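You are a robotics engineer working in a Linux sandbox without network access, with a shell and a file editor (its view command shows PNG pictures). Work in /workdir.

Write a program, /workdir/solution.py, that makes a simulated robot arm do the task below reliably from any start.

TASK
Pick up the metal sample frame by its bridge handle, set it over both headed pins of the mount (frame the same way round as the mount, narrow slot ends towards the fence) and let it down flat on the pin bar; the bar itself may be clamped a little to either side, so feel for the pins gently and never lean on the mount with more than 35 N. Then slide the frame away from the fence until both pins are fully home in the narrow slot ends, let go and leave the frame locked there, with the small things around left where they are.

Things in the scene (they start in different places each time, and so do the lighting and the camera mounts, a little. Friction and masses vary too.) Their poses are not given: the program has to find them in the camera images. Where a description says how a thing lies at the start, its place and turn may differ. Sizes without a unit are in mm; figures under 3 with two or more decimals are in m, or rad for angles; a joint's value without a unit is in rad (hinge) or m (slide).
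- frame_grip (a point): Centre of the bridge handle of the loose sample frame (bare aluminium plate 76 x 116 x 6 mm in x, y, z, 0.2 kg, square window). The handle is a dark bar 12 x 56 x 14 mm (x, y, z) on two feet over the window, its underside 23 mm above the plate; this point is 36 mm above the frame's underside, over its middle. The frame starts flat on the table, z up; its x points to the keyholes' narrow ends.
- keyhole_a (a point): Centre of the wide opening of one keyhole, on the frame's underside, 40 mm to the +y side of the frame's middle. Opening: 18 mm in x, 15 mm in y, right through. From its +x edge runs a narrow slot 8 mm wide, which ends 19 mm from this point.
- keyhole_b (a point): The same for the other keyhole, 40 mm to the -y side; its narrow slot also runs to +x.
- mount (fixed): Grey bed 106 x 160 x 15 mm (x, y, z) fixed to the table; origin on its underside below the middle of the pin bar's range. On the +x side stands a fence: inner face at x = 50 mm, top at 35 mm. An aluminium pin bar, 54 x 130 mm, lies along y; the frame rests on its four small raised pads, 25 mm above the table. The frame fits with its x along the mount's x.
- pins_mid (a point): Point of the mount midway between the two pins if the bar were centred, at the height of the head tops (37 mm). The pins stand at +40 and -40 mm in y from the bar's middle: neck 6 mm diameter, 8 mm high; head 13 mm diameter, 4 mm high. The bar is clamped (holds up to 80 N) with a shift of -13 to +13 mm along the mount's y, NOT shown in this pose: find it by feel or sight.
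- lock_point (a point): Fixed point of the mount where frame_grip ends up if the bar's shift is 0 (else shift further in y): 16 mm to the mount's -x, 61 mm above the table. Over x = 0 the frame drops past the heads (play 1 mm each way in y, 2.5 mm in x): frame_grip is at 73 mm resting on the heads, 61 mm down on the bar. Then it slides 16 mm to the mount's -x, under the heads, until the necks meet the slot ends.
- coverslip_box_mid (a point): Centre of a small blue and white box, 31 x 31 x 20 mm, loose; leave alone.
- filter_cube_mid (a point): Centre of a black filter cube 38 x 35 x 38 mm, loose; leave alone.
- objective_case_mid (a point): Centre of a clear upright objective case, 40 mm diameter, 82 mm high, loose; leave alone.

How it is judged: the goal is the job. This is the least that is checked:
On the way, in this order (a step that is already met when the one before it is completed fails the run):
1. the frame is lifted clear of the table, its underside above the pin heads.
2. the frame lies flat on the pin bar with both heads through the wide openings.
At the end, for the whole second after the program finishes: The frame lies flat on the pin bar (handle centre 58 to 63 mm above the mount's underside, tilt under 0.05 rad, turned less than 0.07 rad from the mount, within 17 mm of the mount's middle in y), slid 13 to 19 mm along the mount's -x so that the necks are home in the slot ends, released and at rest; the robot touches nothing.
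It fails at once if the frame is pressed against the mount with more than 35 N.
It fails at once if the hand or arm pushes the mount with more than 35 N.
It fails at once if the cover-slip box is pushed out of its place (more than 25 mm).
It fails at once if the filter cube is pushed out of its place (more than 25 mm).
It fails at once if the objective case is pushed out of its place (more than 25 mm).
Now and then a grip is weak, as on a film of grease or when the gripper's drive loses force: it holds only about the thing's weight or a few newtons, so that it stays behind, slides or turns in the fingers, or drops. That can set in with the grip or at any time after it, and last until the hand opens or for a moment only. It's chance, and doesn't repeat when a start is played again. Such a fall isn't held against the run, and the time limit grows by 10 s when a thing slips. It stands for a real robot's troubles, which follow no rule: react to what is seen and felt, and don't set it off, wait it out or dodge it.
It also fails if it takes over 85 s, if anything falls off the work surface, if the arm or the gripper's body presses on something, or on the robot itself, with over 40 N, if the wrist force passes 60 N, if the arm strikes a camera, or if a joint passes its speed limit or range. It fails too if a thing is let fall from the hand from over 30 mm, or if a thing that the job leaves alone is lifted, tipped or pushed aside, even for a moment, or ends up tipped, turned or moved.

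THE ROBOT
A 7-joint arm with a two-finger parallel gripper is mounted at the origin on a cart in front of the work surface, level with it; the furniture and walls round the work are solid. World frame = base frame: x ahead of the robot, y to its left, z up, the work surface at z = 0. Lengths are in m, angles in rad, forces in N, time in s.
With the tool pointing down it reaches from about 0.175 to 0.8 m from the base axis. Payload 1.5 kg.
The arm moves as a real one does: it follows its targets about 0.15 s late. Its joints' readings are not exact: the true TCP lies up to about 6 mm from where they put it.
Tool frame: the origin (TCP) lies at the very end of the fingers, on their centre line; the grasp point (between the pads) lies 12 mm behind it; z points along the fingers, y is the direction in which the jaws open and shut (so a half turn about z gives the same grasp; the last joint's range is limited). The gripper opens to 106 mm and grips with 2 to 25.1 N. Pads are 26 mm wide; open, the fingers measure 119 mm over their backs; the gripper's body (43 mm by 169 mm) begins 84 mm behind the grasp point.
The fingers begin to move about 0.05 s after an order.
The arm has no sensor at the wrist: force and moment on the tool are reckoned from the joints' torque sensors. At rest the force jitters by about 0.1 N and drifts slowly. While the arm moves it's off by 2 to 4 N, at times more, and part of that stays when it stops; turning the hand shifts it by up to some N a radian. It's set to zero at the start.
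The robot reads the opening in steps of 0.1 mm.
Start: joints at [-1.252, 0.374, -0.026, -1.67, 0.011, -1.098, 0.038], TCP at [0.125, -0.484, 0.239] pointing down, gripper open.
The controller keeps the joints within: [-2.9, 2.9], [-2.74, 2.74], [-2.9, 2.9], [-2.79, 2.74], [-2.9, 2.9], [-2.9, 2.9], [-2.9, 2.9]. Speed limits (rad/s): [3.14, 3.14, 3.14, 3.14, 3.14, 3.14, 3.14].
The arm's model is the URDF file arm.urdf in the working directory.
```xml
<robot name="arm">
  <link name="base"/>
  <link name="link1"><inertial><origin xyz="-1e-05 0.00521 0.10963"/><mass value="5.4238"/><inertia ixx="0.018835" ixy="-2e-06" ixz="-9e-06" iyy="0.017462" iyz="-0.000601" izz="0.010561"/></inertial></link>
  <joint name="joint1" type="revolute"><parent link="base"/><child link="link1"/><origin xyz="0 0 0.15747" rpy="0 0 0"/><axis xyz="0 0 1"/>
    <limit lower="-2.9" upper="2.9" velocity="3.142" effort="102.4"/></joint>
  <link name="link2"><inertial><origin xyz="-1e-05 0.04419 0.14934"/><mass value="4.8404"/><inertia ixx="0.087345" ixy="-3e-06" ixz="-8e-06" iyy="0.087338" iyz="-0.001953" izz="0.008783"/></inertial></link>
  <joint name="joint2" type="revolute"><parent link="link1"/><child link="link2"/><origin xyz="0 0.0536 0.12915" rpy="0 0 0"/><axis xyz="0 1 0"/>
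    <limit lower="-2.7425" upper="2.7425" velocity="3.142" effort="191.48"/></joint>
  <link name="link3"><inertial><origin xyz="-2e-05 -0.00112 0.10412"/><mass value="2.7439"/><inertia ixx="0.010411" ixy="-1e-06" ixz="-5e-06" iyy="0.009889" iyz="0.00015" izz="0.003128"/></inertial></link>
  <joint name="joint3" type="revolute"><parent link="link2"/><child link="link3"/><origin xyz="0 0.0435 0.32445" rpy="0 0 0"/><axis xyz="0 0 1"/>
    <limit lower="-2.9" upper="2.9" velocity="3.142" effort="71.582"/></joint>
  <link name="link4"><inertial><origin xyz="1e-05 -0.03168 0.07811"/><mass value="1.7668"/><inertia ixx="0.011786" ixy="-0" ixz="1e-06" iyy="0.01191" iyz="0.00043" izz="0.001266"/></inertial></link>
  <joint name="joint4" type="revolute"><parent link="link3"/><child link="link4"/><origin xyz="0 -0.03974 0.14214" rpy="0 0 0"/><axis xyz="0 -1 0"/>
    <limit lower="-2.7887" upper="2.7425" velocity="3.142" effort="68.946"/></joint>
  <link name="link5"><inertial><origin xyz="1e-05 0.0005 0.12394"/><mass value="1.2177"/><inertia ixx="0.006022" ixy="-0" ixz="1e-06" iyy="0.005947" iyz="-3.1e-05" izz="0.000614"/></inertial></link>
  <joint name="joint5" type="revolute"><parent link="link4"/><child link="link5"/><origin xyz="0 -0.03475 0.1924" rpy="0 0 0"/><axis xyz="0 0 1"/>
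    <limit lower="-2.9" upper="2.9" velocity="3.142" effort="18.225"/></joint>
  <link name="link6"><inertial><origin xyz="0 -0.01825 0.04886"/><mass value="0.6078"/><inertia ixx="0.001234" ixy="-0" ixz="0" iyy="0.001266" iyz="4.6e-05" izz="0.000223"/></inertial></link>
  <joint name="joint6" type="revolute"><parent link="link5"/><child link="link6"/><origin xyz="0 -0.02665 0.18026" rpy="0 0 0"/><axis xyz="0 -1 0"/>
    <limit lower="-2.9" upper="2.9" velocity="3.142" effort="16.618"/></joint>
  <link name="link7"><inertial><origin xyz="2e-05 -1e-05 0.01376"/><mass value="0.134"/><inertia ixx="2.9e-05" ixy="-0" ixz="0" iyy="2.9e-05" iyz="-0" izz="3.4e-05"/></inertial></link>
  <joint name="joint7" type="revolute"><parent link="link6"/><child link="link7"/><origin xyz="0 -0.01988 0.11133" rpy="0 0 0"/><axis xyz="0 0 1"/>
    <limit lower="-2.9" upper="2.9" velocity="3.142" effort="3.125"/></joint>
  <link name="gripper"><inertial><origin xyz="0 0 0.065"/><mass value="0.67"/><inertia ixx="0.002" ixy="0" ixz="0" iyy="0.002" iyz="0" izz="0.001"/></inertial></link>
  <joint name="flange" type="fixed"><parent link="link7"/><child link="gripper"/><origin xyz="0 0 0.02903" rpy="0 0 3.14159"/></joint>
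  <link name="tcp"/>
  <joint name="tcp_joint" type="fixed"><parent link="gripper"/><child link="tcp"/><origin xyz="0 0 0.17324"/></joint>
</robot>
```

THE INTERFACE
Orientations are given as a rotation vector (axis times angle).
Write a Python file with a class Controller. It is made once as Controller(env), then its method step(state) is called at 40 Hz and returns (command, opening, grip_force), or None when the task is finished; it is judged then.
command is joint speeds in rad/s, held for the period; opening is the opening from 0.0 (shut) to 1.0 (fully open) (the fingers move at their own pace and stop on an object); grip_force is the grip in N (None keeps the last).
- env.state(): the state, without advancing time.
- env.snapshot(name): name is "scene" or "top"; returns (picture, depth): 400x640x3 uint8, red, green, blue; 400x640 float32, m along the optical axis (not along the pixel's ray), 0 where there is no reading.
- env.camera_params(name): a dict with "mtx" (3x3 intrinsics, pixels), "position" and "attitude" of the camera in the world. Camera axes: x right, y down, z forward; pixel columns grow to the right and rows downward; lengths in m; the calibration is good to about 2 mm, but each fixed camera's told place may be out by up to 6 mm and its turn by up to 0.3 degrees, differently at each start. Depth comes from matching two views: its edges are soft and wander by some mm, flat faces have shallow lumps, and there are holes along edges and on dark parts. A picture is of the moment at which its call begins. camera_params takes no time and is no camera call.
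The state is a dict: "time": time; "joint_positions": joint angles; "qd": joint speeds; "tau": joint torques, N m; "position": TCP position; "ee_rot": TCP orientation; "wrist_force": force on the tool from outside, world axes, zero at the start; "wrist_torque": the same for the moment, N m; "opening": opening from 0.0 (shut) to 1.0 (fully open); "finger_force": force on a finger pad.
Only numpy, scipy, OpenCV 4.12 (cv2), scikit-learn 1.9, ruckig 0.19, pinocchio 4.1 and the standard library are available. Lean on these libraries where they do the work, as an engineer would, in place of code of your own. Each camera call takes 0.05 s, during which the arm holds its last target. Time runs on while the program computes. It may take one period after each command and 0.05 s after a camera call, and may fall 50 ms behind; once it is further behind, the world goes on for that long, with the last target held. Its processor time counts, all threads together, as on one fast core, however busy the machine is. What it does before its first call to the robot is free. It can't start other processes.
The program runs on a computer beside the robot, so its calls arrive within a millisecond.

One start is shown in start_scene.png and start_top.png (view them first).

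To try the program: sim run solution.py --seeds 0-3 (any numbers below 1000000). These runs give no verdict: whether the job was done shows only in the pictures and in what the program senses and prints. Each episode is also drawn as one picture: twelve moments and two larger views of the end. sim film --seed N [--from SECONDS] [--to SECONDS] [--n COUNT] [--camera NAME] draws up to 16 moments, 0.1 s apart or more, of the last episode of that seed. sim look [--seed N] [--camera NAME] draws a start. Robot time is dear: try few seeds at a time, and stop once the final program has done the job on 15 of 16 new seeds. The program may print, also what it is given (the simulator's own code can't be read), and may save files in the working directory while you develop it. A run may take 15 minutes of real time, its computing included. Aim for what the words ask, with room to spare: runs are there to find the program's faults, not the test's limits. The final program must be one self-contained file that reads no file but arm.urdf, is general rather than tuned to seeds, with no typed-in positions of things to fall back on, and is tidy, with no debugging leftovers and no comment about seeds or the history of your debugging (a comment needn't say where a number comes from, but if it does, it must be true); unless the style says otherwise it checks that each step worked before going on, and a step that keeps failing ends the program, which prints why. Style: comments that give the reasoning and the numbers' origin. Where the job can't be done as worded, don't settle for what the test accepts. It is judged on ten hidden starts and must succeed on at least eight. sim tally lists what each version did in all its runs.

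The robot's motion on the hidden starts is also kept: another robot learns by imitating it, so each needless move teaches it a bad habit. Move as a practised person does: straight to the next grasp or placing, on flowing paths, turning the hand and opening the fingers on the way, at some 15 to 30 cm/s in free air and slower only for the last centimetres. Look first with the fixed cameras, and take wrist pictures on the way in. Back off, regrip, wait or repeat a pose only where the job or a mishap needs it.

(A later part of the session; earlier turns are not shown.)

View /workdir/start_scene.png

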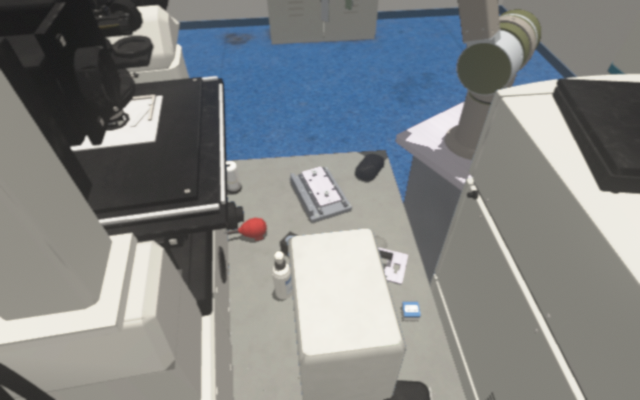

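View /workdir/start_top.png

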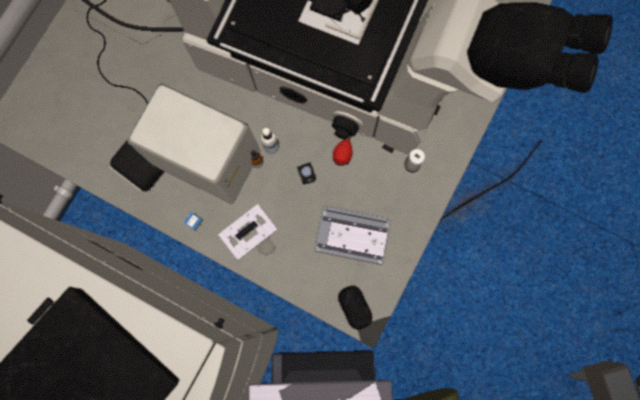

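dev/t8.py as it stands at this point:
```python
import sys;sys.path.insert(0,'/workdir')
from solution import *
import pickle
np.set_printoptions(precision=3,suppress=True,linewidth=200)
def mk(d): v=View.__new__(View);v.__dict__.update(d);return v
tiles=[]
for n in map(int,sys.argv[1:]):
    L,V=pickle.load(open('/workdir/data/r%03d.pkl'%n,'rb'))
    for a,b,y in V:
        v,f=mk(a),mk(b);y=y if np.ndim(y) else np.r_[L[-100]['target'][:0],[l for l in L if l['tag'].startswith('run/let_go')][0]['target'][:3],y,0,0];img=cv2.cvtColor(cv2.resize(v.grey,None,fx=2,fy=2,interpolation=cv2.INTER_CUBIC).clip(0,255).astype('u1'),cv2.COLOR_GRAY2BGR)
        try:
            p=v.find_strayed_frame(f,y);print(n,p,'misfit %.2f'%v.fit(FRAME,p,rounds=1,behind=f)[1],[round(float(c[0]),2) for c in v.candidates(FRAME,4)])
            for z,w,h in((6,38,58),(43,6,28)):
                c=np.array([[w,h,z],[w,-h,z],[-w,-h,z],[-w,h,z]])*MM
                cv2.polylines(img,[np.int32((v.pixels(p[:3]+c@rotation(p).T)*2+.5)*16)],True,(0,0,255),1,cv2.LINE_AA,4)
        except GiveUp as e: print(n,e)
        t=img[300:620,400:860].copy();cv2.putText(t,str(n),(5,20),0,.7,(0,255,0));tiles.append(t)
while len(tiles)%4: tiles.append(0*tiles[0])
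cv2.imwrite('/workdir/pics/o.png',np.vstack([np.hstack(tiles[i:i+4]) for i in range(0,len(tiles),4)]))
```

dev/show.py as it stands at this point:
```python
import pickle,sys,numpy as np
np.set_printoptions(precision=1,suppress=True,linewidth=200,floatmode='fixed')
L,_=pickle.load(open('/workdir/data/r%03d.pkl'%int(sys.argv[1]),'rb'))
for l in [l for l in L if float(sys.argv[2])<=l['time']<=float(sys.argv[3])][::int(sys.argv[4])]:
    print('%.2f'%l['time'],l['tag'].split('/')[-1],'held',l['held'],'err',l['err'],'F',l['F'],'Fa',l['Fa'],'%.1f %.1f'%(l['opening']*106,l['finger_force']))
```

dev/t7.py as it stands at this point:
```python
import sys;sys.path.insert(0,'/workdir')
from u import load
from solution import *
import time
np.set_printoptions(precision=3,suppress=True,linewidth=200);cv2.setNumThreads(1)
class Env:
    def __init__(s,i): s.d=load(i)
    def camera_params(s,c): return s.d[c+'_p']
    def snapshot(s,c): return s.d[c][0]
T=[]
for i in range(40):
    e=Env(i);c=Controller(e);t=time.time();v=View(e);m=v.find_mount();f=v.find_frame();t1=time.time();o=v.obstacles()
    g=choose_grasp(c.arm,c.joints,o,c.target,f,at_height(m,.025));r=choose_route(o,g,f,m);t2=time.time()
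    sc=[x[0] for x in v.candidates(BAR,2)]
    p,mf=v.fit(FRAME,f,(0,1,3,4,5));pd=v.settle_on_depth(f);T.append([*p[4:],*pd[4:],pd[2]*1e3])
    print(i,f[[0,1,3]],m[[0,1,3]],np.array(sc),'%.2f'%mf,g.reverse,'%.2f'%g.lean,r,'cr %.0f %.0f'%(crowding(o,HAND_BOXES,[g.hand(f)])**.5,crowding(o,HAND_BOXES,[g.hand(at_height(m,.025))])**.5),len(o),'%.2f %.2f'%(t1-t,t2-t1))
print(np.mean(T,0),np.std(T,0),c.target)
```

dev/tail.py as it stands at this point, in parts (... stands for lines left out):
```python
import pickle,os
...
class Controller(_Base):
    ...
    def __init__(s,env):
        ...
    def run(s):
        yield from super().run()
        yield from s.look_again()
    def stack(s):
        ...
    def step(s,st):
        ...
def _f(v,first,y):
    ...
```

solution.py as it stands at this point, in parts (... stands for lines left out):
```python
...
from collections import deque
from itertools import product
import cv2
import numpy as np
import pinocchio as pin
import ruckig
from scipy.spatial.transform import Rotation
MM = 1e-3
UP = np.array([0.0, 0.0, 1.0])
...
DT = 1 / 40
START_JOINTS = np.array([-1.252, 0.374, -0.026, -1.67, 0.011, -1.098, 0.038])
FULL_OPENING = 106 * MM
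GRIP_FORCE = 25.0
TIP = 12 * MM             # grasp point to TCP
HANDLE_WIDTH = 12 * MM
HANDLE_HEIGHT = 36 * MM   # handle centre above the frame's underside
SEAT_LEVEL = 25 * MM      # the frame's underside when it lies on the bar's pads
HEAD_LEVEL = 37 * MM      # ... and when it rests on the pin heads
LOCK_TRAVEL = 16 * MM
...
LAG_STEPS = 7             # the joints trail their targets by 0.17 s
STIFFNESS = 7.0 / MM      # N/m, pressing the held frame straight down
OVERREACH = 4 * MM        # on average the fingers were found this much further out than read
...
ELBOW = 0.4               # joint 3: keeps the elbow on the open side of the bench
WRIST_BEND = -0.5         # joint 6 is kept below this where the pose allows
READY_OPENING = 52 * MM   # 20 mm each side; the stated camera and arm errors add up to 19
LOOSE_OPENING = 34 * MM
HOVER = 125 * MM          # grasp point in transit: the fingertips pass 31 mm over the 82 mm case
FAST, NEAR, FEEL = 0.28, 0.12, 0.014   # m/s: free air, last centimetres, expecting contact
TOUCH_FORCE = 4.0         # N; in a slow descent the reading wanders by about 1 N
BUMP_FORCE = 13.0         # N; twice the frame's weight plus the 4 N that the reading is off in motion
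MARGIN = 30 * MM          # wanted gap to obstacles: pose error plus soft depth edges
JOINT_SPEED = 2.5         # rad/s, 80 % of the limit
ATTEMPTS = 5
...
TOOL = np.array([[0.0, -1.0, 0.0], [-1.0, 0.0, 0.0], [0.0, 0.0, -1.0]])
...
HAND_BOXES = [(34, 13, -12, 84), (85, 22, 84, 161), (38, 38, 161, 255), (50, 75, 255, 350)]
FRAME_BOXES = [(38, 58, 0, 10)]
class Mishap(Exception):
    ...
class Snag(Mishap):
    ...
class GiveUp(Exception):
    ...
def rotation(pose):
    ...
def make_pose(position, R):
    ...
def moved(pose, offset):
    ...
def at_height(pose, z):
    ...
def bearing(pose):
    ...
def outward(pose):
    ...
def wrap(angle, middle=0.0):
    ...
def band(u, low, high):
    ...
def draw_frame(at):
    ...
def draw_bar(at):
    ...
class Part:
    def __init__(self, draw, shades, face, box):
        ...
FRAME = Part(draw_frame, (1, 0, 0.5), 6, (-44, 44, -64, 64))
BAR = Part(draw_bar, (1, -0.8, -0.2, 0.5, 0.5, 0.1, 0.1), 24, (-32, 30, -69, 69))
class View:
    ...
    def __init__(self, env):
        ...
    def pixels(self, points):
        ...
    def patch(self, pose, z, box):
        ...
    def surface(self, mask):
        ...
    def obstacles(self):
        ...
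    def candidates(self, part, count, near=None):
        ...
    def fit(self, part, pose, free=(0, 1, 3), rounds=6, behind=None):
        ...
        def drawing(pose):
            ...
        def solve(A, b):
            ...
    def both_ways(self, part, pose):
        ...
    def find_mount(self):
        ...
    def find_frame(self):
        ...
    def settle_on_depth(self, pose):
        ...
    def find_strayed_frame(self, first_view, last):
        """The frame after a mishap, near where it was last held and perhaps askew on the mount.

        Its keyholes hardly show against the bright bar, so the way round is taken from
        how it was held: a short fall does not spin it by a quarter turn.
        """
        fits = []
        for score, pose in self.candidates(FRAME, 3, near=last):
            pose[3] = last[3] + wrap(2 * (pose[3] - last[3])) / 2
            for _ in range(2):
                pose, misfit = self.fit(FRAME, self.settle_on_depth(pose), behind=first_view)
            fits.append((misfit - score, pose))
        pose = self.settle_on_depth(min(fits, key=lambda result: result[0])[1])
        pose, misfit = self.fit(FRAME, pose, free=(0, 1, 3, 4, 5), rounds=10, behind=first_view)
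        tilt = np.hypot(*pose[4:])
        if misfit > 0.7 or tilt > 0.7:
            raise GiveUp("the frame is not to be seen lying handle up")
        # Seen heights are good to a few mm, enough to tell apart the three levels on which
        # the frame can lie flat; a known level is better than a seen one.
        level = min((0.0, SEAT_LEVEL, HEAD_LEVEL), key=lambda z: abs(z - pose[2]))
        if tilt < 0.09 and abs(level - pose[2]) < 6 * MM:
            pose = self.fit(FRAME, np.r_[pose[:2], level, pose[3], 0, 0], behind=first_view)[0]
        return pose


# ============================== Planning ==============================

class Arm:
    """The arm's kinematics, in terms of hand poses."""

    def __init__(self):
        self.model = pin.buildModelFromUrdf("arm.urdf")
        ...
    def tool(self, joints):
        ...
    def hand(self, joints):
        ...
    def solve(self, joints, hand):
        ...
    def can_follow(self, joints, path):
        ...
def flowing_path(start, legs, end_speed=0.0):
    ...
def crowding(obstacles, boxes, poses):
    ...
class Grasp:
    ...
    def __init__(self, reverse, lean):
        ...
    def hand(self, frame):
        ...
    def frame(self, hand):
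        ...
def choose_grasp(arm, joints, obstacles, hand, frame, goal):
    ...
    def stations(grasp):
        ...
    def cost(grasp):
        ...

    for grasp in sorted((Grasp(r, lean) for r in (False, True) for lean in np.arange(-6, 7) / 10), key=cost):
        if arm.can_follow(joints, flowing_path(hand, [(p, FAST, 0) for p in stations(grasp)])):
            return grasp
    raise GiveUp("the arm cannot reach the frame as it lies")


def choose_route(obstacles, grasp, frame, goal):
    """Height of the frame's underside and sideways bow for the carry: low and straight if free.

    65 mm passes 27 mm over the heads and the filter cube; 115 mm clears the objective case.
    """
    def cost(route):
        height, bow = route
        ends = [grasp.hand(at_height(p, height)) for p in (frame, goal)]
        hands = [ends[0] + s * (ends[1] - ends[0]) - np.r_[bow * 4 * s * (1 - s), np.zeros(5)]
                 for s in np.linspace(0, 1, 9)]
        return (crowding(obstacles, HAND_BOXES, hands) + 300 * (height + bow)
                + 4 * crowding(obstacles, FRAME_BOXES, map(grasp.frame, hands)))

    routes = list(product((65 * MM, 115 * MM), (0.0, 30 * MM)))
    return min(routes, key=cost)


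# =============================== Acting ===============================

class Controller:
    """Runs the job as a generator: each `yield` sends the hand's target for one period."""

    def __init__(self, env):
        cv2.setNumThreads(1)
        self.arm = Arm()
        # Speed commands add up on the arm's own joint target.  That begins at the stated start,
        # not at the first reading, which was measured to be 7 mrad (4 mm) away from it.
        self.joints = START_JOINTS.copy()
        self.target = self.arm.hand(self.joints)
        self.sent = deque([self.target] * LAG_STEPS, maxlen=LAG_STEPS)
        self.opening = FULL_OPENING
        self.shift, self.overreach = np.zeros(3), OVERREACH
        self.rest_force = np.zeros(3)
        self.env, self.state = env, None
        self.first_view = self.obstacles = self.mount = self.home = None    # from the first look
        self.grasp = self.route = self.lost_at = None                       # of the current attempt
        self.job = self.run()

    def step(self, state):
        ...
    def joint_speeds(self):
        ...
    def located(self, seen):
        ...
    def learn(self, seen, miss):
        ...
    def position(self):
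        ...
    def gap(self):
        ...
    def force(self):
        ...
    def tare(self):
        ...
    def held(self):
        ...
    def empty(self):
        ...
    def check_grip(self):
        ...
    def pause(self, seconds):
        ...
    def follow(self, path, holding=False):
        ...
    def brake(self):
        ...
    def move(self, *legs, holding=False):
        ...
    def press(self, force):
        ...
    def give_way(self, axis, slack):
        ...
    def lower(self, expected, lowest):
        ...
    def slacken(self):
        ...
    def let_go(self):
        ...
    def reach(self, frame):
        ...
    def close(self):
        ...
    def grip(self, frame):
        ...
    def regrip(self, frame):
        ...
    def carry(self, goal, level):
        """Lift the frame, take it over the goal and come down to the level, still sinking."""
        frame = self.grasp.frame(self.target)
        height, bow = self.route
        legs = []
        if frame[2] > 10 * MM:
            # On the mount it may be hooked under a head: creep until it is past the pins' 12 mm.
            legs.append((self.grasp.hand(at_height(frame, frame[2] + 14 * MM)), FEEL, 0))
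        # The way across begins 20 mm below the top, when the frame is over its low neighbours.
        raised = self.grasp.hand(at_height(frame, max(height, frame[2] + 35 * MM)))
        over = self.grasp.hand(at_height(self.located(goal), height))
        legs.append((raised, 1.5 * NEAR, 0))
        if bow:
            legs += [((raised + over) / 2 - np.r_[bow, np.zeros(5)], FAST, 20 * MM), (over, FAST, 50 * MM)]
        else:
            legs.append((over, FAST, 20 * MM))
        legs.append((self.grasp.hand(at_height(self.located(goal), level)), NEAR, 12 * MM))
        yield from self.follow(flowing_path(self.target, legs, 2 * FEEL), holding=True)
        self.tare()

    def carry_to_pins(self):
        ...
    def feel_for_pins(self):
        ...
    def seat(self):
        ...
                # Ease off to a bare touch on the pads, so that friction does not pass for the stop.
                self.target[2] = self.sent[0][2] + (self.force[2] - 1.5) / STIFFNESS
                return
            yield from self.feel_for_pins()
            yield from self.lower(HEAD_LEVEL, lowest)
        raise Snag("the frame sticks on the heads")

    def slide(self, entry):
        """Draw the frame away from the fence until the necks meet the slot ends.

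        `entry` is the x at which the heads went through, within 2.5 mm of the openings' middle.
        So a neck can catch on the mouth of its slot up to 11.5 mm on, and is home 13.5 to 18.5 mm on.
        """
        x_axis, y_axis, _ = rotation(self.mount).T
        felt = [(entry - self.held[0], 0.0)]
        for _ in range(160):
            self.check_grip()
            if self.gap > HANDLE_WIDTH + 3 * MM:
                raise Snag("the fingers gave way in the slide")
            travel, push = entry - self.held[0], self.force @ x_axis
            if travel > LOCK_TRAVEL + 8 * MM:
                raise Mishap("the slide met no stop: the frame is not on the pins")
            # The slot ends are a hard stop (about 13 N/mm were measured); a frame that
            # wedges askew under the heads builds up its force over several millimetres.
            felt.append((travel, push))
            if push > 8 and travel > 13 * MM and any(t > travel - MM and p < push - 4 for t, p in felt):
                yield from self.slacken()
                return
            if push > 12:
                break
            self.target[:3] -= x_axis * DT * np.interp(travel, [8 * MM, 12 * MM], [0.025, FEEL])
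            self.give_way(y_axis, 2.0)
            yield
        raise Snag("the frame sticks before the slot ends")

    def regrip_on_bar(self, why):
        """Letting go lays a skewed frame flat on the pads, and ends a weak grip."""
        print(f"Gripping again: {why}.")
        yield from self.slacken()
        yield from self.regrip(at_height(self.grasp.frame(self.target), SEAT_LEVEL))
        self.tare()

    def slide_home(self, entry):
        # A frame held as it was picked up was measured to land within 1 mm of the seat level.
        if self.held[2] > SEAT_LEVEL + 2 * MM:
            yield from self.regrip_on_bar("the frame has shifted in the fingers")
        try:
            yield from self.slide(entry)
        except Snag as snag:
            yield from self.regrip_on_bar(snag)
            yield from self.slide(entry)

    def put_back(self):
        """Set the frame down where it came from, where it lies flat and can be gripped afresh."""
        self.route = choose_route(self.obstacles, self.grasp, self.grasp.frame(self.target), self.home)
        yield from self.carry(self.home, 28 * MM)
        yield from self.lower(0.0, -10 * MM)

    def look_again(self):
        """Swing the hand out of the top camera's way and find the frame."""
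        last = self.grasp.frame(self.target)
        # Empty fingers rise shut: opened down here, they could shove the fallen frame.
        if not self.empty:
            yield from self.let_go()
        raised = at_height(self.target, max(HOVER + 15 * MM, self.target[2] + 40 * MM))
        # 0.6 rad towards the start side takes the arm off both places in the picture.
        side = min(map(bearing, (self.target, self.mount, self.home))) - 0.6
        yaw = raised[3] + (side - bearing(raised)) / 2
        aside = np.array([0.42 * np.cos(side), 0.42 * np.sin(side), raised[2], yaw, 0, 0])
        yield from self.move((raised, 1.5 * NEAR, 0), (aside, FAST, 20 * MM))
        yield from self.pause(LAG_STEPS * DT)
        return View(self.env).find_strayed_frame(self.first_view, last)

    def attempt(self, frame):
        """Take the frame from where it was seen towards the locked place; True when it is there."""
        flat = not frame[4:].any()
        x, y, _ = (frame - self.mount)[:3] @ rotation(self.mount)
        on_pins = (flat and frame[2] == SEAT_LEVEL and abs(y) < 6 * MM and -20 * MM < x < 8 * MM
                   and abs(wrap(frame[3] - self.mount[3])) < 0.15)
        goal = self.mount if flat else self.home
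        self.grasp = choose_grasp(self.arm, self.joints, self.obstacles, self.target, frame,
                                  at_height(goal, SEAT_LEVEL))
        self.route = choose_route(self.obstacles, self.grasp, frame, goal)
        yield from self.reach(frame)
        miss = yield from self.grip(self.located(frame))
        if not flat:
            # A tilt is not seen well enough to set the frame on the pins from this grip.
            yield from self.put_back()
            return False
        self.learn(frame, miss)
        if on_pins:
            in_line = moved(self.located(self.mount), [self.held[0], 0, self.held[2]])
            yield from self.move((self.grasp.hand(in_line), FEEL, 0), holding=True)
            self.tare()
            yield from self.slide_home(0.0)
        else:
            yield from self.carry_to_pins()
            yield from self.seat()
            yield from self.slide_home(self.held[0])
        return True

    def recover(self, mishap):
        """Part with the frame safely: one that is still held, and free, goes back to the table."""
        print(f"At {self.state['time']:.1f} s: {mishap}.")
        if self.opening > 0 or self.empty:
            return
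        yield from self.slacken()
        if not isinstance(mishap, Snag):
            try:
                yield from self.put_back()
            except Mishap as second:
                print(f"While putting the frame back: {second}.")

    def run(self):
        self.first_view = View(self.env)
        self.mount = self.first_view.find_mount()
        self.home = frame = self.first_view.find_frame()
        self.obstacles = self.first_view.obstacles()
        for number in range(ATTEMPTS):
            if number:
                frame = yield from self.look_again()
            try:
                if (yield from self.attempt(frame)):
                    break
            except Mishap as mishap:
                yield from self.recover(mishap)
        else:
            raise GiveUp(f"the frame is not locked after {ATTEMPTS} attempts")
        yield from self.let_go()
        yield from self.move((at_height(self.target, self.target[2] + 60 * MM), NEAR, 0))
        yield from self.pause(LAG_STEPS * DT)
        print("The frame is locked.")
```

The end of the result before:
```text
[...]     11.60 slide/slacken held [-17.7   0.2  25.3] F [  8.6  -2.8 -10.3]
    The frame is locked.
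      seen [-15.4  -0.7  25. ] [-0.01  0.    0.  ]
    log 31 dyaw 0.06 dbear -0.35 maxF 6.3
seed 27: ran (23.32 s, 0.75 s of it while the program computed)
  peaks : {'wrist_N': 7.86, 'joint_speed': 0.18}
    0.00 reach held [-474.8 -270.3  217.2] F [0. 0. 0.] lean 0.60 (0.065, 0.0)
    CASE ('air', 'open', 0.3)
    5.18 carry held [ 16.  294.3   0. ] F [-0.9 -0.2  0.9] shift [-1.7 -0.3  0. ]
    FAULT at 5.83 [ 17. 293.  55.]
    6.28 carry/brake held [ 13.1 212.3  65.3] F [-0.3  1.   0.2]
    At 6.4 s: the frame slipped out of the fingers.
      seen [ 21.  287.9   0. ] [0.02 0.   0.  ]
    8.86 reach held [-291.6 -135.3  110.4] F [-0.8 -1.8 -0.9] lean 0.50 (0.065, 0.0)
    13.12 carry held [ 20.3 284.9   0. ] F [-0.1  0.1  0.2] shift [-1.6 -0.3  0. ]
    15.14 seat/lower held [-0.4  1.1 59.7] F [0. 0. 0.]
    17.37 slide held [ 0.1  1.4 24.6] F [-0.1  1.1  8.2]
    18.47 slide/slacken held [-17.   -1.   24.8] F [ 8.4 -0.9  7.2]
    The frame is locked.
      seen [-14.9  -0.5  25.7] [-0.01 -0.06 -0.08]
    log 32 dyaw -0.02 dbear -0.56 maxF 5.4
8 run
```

```bash
cd /workdir; python dev/t8.py 25 30 29 32; python dev/show.py 29 7.0 14.3 5
```

View /workdir/pics/o.png

```text
25 the frame is not to be seen lying handle up
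30 the frame is not to be seen lying handle up
29 [0.453 0.097 0.025 0.161 0.    0.   ] misfit 0.28 [0.81, 0.53, 0.48, 0.48]
32 [0.493 0.151 0.    0.242 0.    0.   ] misfit 0.17 [0.9, 0.56, 0.51, 0.46]
32 [ 0.522 -0.139  0.026  0.219 -0.062 -0.08 ] misfit 0.23 [0.83, 0.51, 0.5, 0.49]
7.02 lower held [ 0.1 -0.4 38.5] err [-0.1  0.4 -2.5] F [-0.6 -0.6  0.2] Fa [-1.9 -1.7 -1.8] 12.0 2.0
7.14 lower held [ 0.2  0.2 36.8] err [-0.2 -0.2 -2.5] F [-0.6  1.0  1.1] Fa [-1.9 -0.1 -1.0] 12.0 2.0
7.27 lower held [ 0.4  0.8 35.5] err [-0.4 -0.8 -0.8] F [-0.8  1.4  5.0] Fa [-2.1  0.3  2.9] 12.0 2.0
7.39 lower held [ 0.4  0.4 34.7] err [-0.4 -0.4 -1.2] F [-0.1  1.3  2.7] Fa [-1.4  0.2  0.7] 12.0 2.0
7.52 feel_for_pins held [ 0.4  0.3 34.5] err [-0.2  2.3 -0.1] F [-0.7  1.4  4.6] Fa [-2.0  0.3  2.5] 12.0 2.0
7.64 feel_for_pins held [ 0.4  0.4 34.5] err [-0.1  3.4 -0.3] F [ 0.4 -1.1  3.7] Fa [-0.9 -2.2  1.7] 12.0 2.0
7.77 feel_for_pins held [ 0.3  1.4 34.3] err [-0.0  3.5 -0.5] F [ 1.1 -1.7  3.0] Fa [-0.2 -2.9  1.0] 12.0 2.0
7.89 feel_for_pins held [ 0.2  3.1 34.2] err [0.1 2.9 0.1] F [ 0.9 -2.1  3.5] Fa [-0.4 -3.2  1.5] 12.0 2.0
8.02 feel_for_pins held [ 0.2  4.7 34.1] err [ 0.2  1.5 -0.2] F [ 0.8 -1.7  3.5] Fa [-0.5 -2.8  1.5] 12.0 2.0
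8.14 feel_for_pins held [ 0.2  5.7 34.0] err [ 0.2 -2.3 -0.2] F [ 0.6 -1.4  2.9] Fa [-0.7 -2.5  0.9] 12.0 2.0
8.27 feel_for_pins held [ 0.2  5.3 33.8] err [ 0.2 -2.8 -0.1] F [ 0.6 -0.6  2.0] Fa [-0.7 -1.7 -0.0] 12.0 2.0
8.39 feel_for_pins held [ 0.2  4.6 33.6] err [ 0.2 -2.6 -0.4] F [-0.1  1.5  2.9] Fa [-1.4  0.4  0.8] 12.0 2.0
8.52 feel_for_pins held [ 0.2  4.5 33.4] err [ 0.2 -3.6 -0.2] F [-1.0  3.2  4.0] Fa [-2.3  2.1  2.0] 12.0 2.0
8.64 feel_for_pins held [ 0.6  3.3 33.4] err [-0.3 -3.4 -0.0] F [0.3 2.8 2.3] Fa [-1.0  1.7  0.3] 12.0 2.0
8.77 feel_for_pins held [ 0.8  0.8 33.4] err [-0.5 -1.8 -0.6] F [1.7 2.5 2.1] Fa [0.4 1.4 0.0] 12.0 2.0
8.89 feel_for_pins held [ 0.9  0.3 33.3] err [-0.5 -2.8 -0.3] F [1.2 3.5 3.5] Fa [-0.1  2.4  1.5] 12.0 2.0
9.02 feel_for_pins held [ 1.0 -1.9 33.3] err [-0.7 -2.2 -0.2] F [1.6 3.1 3.9] Fa [0.3 2.0 1.9] 12.0 2.0
9.14 feel_for_pins held [ 1.1 -3.2 33.3] err [-0.8 -2.5 -0.4] F [1.2 3.7 4.4] Fa [-0.1  2.6  2.3] 12.0 2.0
9.27 lower held [ 1.2 -4.7 33.1] err [-1.5  0.3 -0.8] F [1.3 4.4 4.0] Fa [0.0 3.3 1.9] 12.0 2.0
9.39 lower held [ 1.2 -5.2 33.0] err [-1.5  0.7 -0.1] F [1.0 4.5 3.7] Fa [-0.3  3.4  1.6] 12.0 2.0
9.52 pause held [ 1.2 -5.1 33.0] err [ 0.0 -0.0 -0.0] F [1.5 4.1 4.3] Fa [0.2 3.0 2.3] 12.0 2.0
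9.64 let_go held [ 0.8 -5.6 33.0] err [ 0.4  0.4 -0.0] F [2.4 1.7 2.6] Fa [1.1 0.6 0.5] 13.3 0.0
9.77 follow held [-0.1 -7.0 32.8] err [1.3 1.9 0.0] F [0.3 2.1 2.3] Fa [-1.0  1.0  0.2] 31.0 0.0
9.89 follow held [ 0.2 -7.2 32.8] err [ 1.0  2.1 -3.8] F [0.3 2.2 2.2] Fa [-1.0  1.1  0.1] 33.8 0.0
10.02 follow held [ 1.3 -5.4 30.4] err [-0.1  0.3 -5.2] F [0.5 2.7 2.5] Fa [-0.8  1.6  0.5] 34.0 0.0
10.14 pause held [ 1.6 -5.6 26.5] err [-0.4  0.4 -1.5] F [0.2 1.5 2.6] Fa [-1.1  0.4  0.5] 34.0 0.0
10.27 close held [ 2.1 -5.3 25.6] err [-0.9  0.1 -0.6] F [0.0 0.0 0.0] Fa [-1.8  0.3  0.8] 34.0 0.0
10.39 close held [ 1.8 -5.3 25.4] err [-0.6  0.1 -0.4] F [0.0 0.0 0.0] Fa [-1.8  0.5  0.9] 31.2 0.0
10.52 close held [ 1.6 -5.3 25.3] err [-0.4  0.1 -0.3] F [0.0 0.0 0.0] Fa [-1.7  0.2  0.8] 24.1 0.0
10.64 close held [ 1.5 -5.3 25.3] err [-0.3  0.1 -0.3] F [0.0 0.0 0.0] Fa [-1.8  0.2  1.0] 16.6 0.0
10.77 pause held [ 1.2 -5.3 25.3] err [ 0.0  0.1 -0.3] F [-0.3  0.4  0.7] Fa [-2.0  0.5  1.6] 11.9 25.0
10.89 slide held [ 1.2 -5.2 25.0] err [-1.9  0.1 -0.3] F [-0.0  0.0  0.7] Fa [-1.8  0.7  2.6] 11.9 25.0
11.02 slide held [ 1.1 -5.2 25.0] err [-4.9  0.1 -0.2] F [ 1.2 -0.4  3.5] Fa [-0.7  0.4  5.4] 11.9 25.0
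11.14 slide held [-0.1 -5.0 25.2] err [-6.9 -0.1 -0.4] F [ 3.7 -0.2  1.8] Fa [1.8 0.5 3.7] 11.9 25.0
11.27 slide held [-4.2 -4.8 25.1] err [-5.9 -0.3 -0.4] F [ 3.5 -0.5  2.0] Fa [1.6 0.2 3.9] 11.9 25.0
11.39 slide held [-8.0 -4.9 25.1] err [-5.0 -0.2 -0.3] F [ 2.4 -0.5  5.9] Fa [0.5 0.2 7.8] 11.9 25.0
11.52 slide held [-9.6 -4.9 25.2] err [-5.8 -0.1 -0.5] F [ 6.6 -1.2 -1.1] Fa [ 4.8 -0.4  0.8] 11.9 25.0
11.64 slide held [-10.0  -4.8  25.4] err [-7.4 -0.2 -0.7] F [ 9.3 -1.5 -5.1] Fa [ 7.4 -0.7 -3.3] 11.9 25.0
11.77 slide held [-10.5  -4.7  25.6] err [-8.9 -0.3 -0.9] F [11.2 -2.1 -7.1] Fa [ 9.4 -1.4 -5.2] 11.9 25.0
11.89 pause held [-10.9  -4.5  26.0] err [ 0.3 -0.1 -1.2] F [12.0 -2.1 -7.3] Fa [10.1 -1.3 -5.4] 11.9 25.0
12.02 let_go held [-12.6  -4.8  25.3] err [ 2.0  0.2 -0.5] F [3.6 0.5 0.0] Fa [1.8 1.3 1.9] 16.7 0.9
12.14 follow held [-15.1  -6.0  23.9] err [4.5 1.4 1.0] F [ 1.2 -0.9 -1.6] Fa [-0.6 -0.2  0.3] 32.2 0.0
12.27 pause held [-12.7  -5.1  24.6] err [2.1 0.5 0.4] F [ 0.9 -1.0 -1.2] Fa [-0.9 -0.3  0.7] 33.9 0.0
12.39 close held [-11.8  -4.8  24.9] err [1.2 0.1 0.1] F [0.0 0.0 0.0] Fa [-1.0 -0.1  0.4] 34.0 0.0
12.52 close held [-11.3  -4.7  25.1] err [ 0.6  0.1 -0.1] F [0.0 0.0 0.0] Fa [-0.8 -0.1  0.2] 31.2 0.0
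12.64 close held [-10.9  -4.6  25.1] err [ 0.2 -0.0 -0.1] F [0.0 0.0 0.0] Fa [-1.0 -0.4  0.2] 24.1 0.0
12.77 close held [-10.7  -4.5  25.2] err [ 0.0 -0.1 -0.2] F [0.0 0.0 0.0] Fa [-0.7 -0.5  0.2] 16.6 0.0
12.89 pause held [-9.4 -4.5 25.4] err [-1.2 -0.2 -0.4] F [ 0.7 -0.1 -0.7] Fa [-0.1 -0.6 -0.5] 11.9 25.0
13.02 slide held [-9.4 -4.6 25.0] err [-2.6 -0.2 -0.4] F [ 0.0 -0.1 -0.4] Fa [-0.2 -0.5 -0.2] 11.9 25.0
13.14 slide held [-9.4 -4.6 25.0] err [-4.8 -0.2 -0.4] F [-0.1 -0.4  1.4] Fa [-0.4 -0.7  1.6] 12.0 12.3
13.27 slide held [-9.8 -4.5 25.1] err [-6.5 -0.3 -0.5] F [ 3.2 -1.1 -0.8] Fa [ 2.9 -1.4 -0.6] 12.0 12.3
13.39 slide held [-10.5  -4.1  25.7] err [-7.8 -0.7 -1.1] F [ 5.6 -0.7 -0.5] Fa [ 5.3 -1.0 -0.4] 12.0 12.3
13.52 slide held [-11.1  -3.9  26.2] err [-8.9 -0.9 -1.6] F [ 6.5 -0.3 -0.6] Fa [ 6.2 -0.6 -0.4] 12.1 12.2
13.64 slide held [-11.7  -3.7  26.6] err [-10.2  -1.2  -2.0] F [ 7.5 -0.4 -0.7] Fa [ 7.2 -0.8 -0.5] 12.2 12.3
13.77 slide held [-12.0  -3.3  26.9] err [-11.5  -1.5  -2.3] F [ 8.7 -0.6 -0.5] Fa [ 8.4 -1.0 -0.4] 12.2 12.2
13.89 slide held [-12.2  -2.9  27.4] err [-13.1  -1.9  -2.8] F [ 9.6 -0.8 -0.0] Fa [ 9.3 -1.1  0.1] 12.2 12.2
14.02 pause held [-12.3  -2.5  27.8] err [ 0.0 -0.1 -3.2] F [11.3 -0.5  0.1] Fa [11.0 -0.9  0.3] 12.2 12.2
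14.14 let_go held [-11.8  -2.8  27.1] err [-0.5  0.2 -2.5] F [4.4 0.4 2.6] Fa [4.1 0.0 2.7] 12.2 12.3
14.27 follow held [-16.5  -4.0  24.1] err [4.2 1.4 0.6] F [-0.9  0.8 -1.2] Fa [-1.1  0.5 -1.1] 29.3 0.0
```

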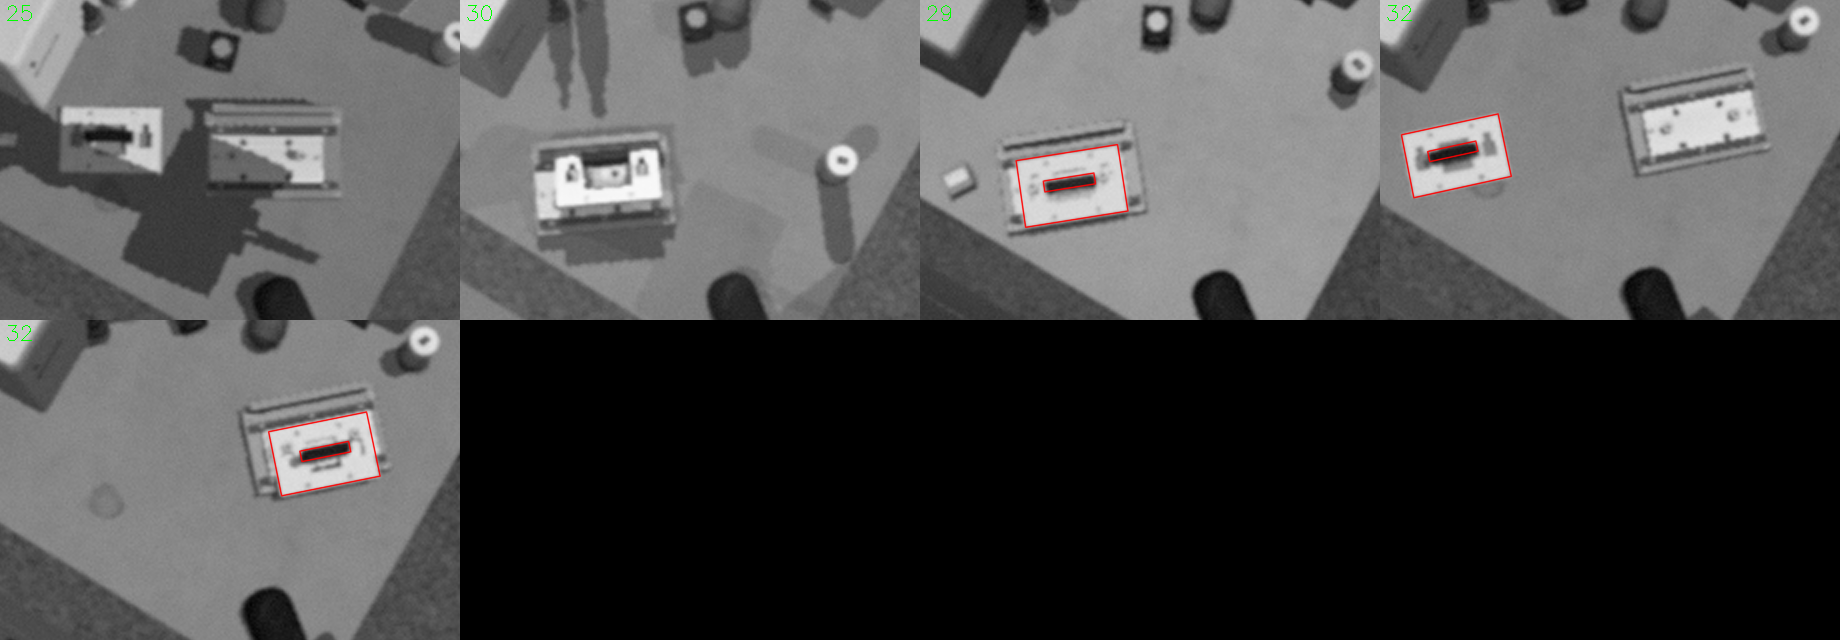

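```bash
cd /workdir; python - <<'E'
s=open('/workdir/solution.py').read()
def rep(a,b,n=1):
    global s
    assert s.count(a)==n,(s.count(a),a)
    s=s.replace(a,b)
def between(a,b,new):
    global s
    i=s.index(a);j=s.index(b,i) if b else len(s);s=s[:i]+new+s[j:]
between("        tilt = np.hypot(*pose[4:])","# ============================== Planning",'''        # Picture and depth each give the tilt to about 0.03 rad: take their mean.
        pose = (pose + self.settle_on_depth(pose)) / 2
        tilt = np.hypot(*pose[4:])
        if misfit > 0.7 or tilt > 0.8:
            raise GiveUp("the frame is not to be seen lying handle up")
        # Seen heights are good to about 2 mm, enough to tell apart the three levels on which
        # the frame can lie flat; a known level is better than a seen one.
        level = min((0.0, SEAT_LEVEL, HEAD_LEVEL), key=lambda z: abs(z - pose[2]))
        if np.hypot(tilt / 0.13, (level - pose[2]) / (6 * MM)) < 1:
            pose = self.fit(FRAME, np.r_[pose[:2], level, pose[3], 0, 0], behind=first_view)[0]
        return pose


''')
between("def choose_route","# =============================== Acting",'''def choose_route(obstacles, grasp, frame, goal):
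    """The carry's heights at either end and its bow towards the robot: low and straight if free.

    With the underside at 65 mm the frame passes 27 mm over the heads and the filter cube,
    at 115 mm over the objective case.  Low is preferred, since a grip may fail at any time.
    """
    def cost(route):
        first, last, bow = route
        share = np.linspace(0, 1, 9)
        hands = np.linspace(grasp.hand(at_height(frame, first)), grasp.hand(at_height(goal, last)), len(share))
        hands[:, 0] -= bow * 4 * share * (1 - share)
        return (crowding(obstacles, HAND_BOXES, hands) + 4 * crowding(obstacles, FRAME_BOXES, map(grasp.frame, hands))
                + 500 * (first + last + bow))

    heights = (65 * MM, 115 * MM)
    return min(product(heights, heights, (0.0, 30 * MM)), key=cost)


''')
rep("height, bow = self.route","first, last, bow = self.route")
rep("max(height, frame[2] + 35 * MM)","max(first, frame[2] + 35 * MM)")
rep("at_height(self.located(goal), height)","at_height(self.located(goal), last)")
rep('''        self.target = self.arm.hand(self.joints)
''','''        self.start = self.arm.hand(self.joints)
        self.target = self.start.copy()
''')
rep("deque([self.target] * LAG_STEPS","deque([self.start] * LAG_STEPS")
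between("    def slide(self","    def put_back",'''    def slide(self, entry):
        """Draw the frame away from the fence until the necks meet the slot ends.

        `entry` is the x at which the heads went through, within 2.5 mm of the openings' middle.
        So a neck can catch on the mouth of its slot up to 11.5 mm on, and is home after 13.5 to 18.5 mm.
        """
        x_axis, y_axis, _ = rotation(self.mount).T
        free_travel = entry - self.held[0]
        for _ in range(160):
            self.check_grip()
            if self.gap > HANDLE_WIDTH + 3 * MM:
                raise Snag("the fingers gave way in the slide")
            travel, push = entry - self.held[0], self.force @ x_axis
            if travel > LOCK_TRAVEL + 8 * MM:
                raise Mishap("the slide met no stop: the frame is not on the pins")
            # Sliding takes up to 3 N.  The slot ends are a hard stop (13 N/mm were measured),
            # whereas a frame that wedges under the heads builds up its force over millimetres.
            if push < 4.5:
                free_travel = travel
            elif push > 8.5 and free_travel > 12.5 * MM and travel - free_travel < 1.2 * MM:
                yield from self.slacken()
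                return
            elif push > 12:
                break
            self.target[:3] -= x_axis * DT * np.interp(travel, [8 * MM, 12 * MM], [0.025, FEEL])
            self.target[2] += DT * MM * max(self.force[2] - 3, 0)
            self.give_way(y_axis, 2.0)
            yield
        raise Snag("the frame sticks before the slot ends")

    def slide_home(self, entry):
        """Slide the seated frame home; returns whether what was felt leaves no doubt."""
        # A frame held as it was picked up was measured to land within 1 mm of the seat level.
        sure = self.held[2] < SEAT_LEVEL + 2 * MM and self.state["finger_force"] > GRIP_FORCE / 2
        if not sure:
            # Letting go lays a skewed frame flat on the pads.
            print("The grip is weak or has shifted: gripping again.")
            yield from self.slacken()
            yield from self.regrip(at_height(self.grasp.frame(self.target), SEAT_LEVEL))
            self.tare()
        yield from self.slide(entry)
        return sure

''')
between("    def look_again","    def recover",'''    def look_again(self):
        """Find the frame from the start pose, where the arm neither hides it nor casts new shadows."""
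        last = self.grasp.frame(self.target)
        # Empty fingers rise shut: opened down here, they could shove the fallen frame.
        if not self.empty:
            yield from self.let_go()
        raised = at_height(self.target, max(HOVER + 15 * MM, self.target[2] + 40 * MM))
        yield from self.move((raised, 1.5 * NEAR, 0), (self.start, FAST, 20 * MM))
        return View(self.env).find_strayed_frame(self.first_view, last)

    def x_on_pins(self, frame):
        """The mount's x of a frame that was seen lying on the bar round both necks, else None."""
        x, y, _ = (frame - self.mount)[:3] @ rotation(self.mount)
        square = not frame[4:].any() and abs(wrap(frame[3] - self.mount[3])) < 0.15
        # A neck has 4.5 mm of room each way in y and 6 mm towards +x; add the camera's error.
        if square and frame[2] == SEAT_LEVEL and abs(y) < 6 * MM and -20 * MM < x < 8 * MM:
            return x
        return None

    def attempt(self, frame):
        """Take the frame from where it was seen towards the lock; True if it is surely there."""
        flat = not frame[4:].any()
        goal = self.mount if flat else self.home
        self.grasp = choose_grasp(self.arm, self.joints, self.obstacles, self.target, frame,
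                                  at_height(goal, SEAT_LEVEL))
        self.route = choose_route(self.obstacles, self.grasp, frame, goal)
        yield from self.reach(frame)
        miss = yield from self.grip(self.located(frame))
        if not flat:
            # A tilt is not seen well enough to set the frame on the pins from this grip.
            yield from self.put_back()
            return False
        self.learn(frame, miss)
        if self.x_on_pins(frame) is not None:
            in_line = moved(self.located(self.mount), [self.held[0], 0, self.held[2]])
            yield from self.move((self.grasp.hand(in_line), FEEL, 0), holding=True)
            self.tare()
            return (yield from self.slide_home(0.0))
        yield from self.carry_to_pins()
        yield from self.seat()
        return (yield from self.slide_home(self.held[0]))

''')
between("        for number in range(ATTEMPTS)",None,'''        for _ in range(ATTEMPTS):
            try:
                if (yield from self.attempt(frame)):
                    yield from self.withdraw()
                    print("The frame is locked: the slot ends were felt.")
                    return
            except Mishap as mishap:
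                yield from self.recover(mishap)
            frame = yield from self.look_again()
            x = self.x_on_pins(frame)
            if x is not None and x < -LOCK_TRAVEL + MM:
                print("The frame is locked: the camera shows it home.")
                return
        raise GiveUp(f"the frame is not locked after {ATTEMPTS} attempts")
''')
rep("    def put_back(self","""    def withdraw(self):
        yield from self.let_go()
        yield from self.move((at_height(self.target, self.target[2] + 60 * MM), NEAR, 0))
        yield from self.pause(LAG_STEPS * DT)

    def put_back(self""")
open('/workdir/solution.py','w').write(s)
t=open('/workdir/dev/tail.py').read()
t=t.replace("        yield from s.look_again()\n","        if np.linalg.norm(s.target[:3]-s.start[:3])>.01: yield from s.look_again()\n")
open('/workdir/dev/tail.py','w').write(t)
E
python dev/t8.py 25 30 29 32 28 27 26 17 18 2>&1; python dev/t7.py | grep -v "False 0.00 (0.065, 0.065, 0.0) cr 0 0"
```

View /workdir/pics/o.png

```text
25 the frame is not to be seen lying handle up
30 [ 0.404  0.078  0.005  0.314 -0.53  -0.297] misfit 0.62 [0.39, 0.38, 0.37, 0.37]
29 [0.453 0.097 0.025 0.161 0.    0.   ] misfit 0.28 [0.81, 0.53, 0.48, 0.48]
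32 [0.493 0.151 0.    0.242 0.    0.   ] misfit 0.17 [0.9, 0.56, 0.51, 0.46]
32 [ 0.521 -0.138  0.025  0.223  0.     0.   ] misfit 0.29 [0.83, 0.51, 0.5, 0.49]
28 [ 0.522 -0.091  0.037  0.048 -0.356 -0.008] misfit 0.35 [0.57, 0.49, 0.37, 0.37]
28 [0.525 0.099 0.    0.35  0.    0.   ] misfit 0.12 [0.87, 0.5, 0.49, 0.48]
28 [ 0.518 -0.1    0.025  0.025  0.     0.   ] misfit 0.18 [0.75, 0.52, 0.49, 0.45]
27 [ 0.545 -0.052  0.019 -0.085 -0.032  0.37 ] misfit 0.26 [0.81, 0.55, 0.51, 0.45]
27 [ 0.508 -0.168  0.    -0.38   0.     0.   ] misfit 0.17 [0.89, 0.51, 0.51, 0.45]
27 [0.539 0.032 0.025 0.085 0.    0.   ] misfit 0.28 [0.81, 0.51, 0.47, 0.47]
26 [ 0.559  0.019  0.025 -0.056  0.     0.   ] misfit 0.34 [0.79, 0.5, 0.48, 0.42]
26 [ 0.542  0.019  0.025 -0.036  0.     0.   ] misfit 0.35 [0.79, 0.47, 0.42, 0.42]
17 [0.5   0.007 0.022 0.211 0.002 0.464] misfit 0.29 [0.69, 0.43, 0.43, 0.37]
17 [ 0.551 -0.075  0.     0.326  0.     0.   ] misfit 0.15 [0.82, 0.48, 0.47, 0.43]
17 [0.436 0.083 0.025 0.007 0.    0.   ] misfit 0.41 [0.75, 0.49, 0.44, 0.43]
18 [ 0.542 -0.117  0.031  0.316 -0.142  0.096] misfit 0.23 [0.78, 0.54, 0.42, 0.39]
18 [ 0.454  0.047  0.    -0.015  0.     0.   ] misfit 0.10 [0.93, 0.54, 0.47, 0.42]
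18 [ 0.544 -0.138  0.025  0.241  0.     0.   ] misfit 0.21 [0.78, 0.43, 0.42, 0.41]
6 [0.496 0.127 0.113] [ 0.461 -0.105  0.246] [0.917 0.752] 0.15 False 0.10 (0.065, 0.065, 0.0) cr 0 0 5104 0.38 0.24
8 [ 0.514  0.152 -0.003] [ 0.505 -0.111 -0.225] [0.928 0.717] 0.10 False 0.40 (0.065, 0.065, 0.03) cr 1 0 5127 0.37 0.27
10 [ 0.564 -0.16  -0.068] [ 0.515  0.043 -0.141] [0.921 0.668] 0.30 False 0.00 (0.065, 0.065, 0.0) cr 1 0 5430 0.29 0.30
16 [0.514 0.171 0.113] [ 0.482 -0.092 -0.19 ] [0.816 0.66 ] 0.10 False 0.60 (0.115, 0.065, 0.0) cr 7 0 5019 0.38 0.26
20 [ 0.531  0.108 -0.013] [ 0.497 -0.071 -0.029] [0.803 0.648] 0.22 False 0.10 (0.115, 0.065, 0.0) cr 1 0 5014 0.44 0.29
22 [0.528 0.097 0.361] [ 0.534 -0.098  0.026] [0.887 0.764] 0.13 False 0.20 (0.065, 0.065, 0.0) cr 0 0 5081 0.39 0.33
25 [ 0.57  -0.195 -0.081] [0.449 0.084 0.11 ] [0.918 0.706] 0.37 True 0.60 (0.115, 0.065, 0.0) cr 5 0 4938 0.39 0.33
27 [0.484 0.158 0.243] [ 0.537 -0.135  0.226] [0.872 0.673] 0.12 False 0.60 (0.065, 0.065, 0.0) cr 0 0 5045 0.39 0.30
35 [ 0.514 -0.187 -0.165] [ 0.556  0.004 -0.216] [0.876 0.659] 0.10 False 0.00 (0.115, 0.065, 0.0) cr 0 0 5303 0.39 0.31
38 [0.485 0.167 0.47 ] [ 0.514 -0.018 -0.008] [0.905 0.725] 0.15 False 0.60 (0.115, 0.065, 0.0) cr 13 0 5171 0.39 0.32
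[-0.024 -0.004 -0.008 -0.002 -1.217] [0.021 0.024 0.037 0.02  1.153] [ 0.125 -0.484  0.25   0.252 -0.     0.   ]
```

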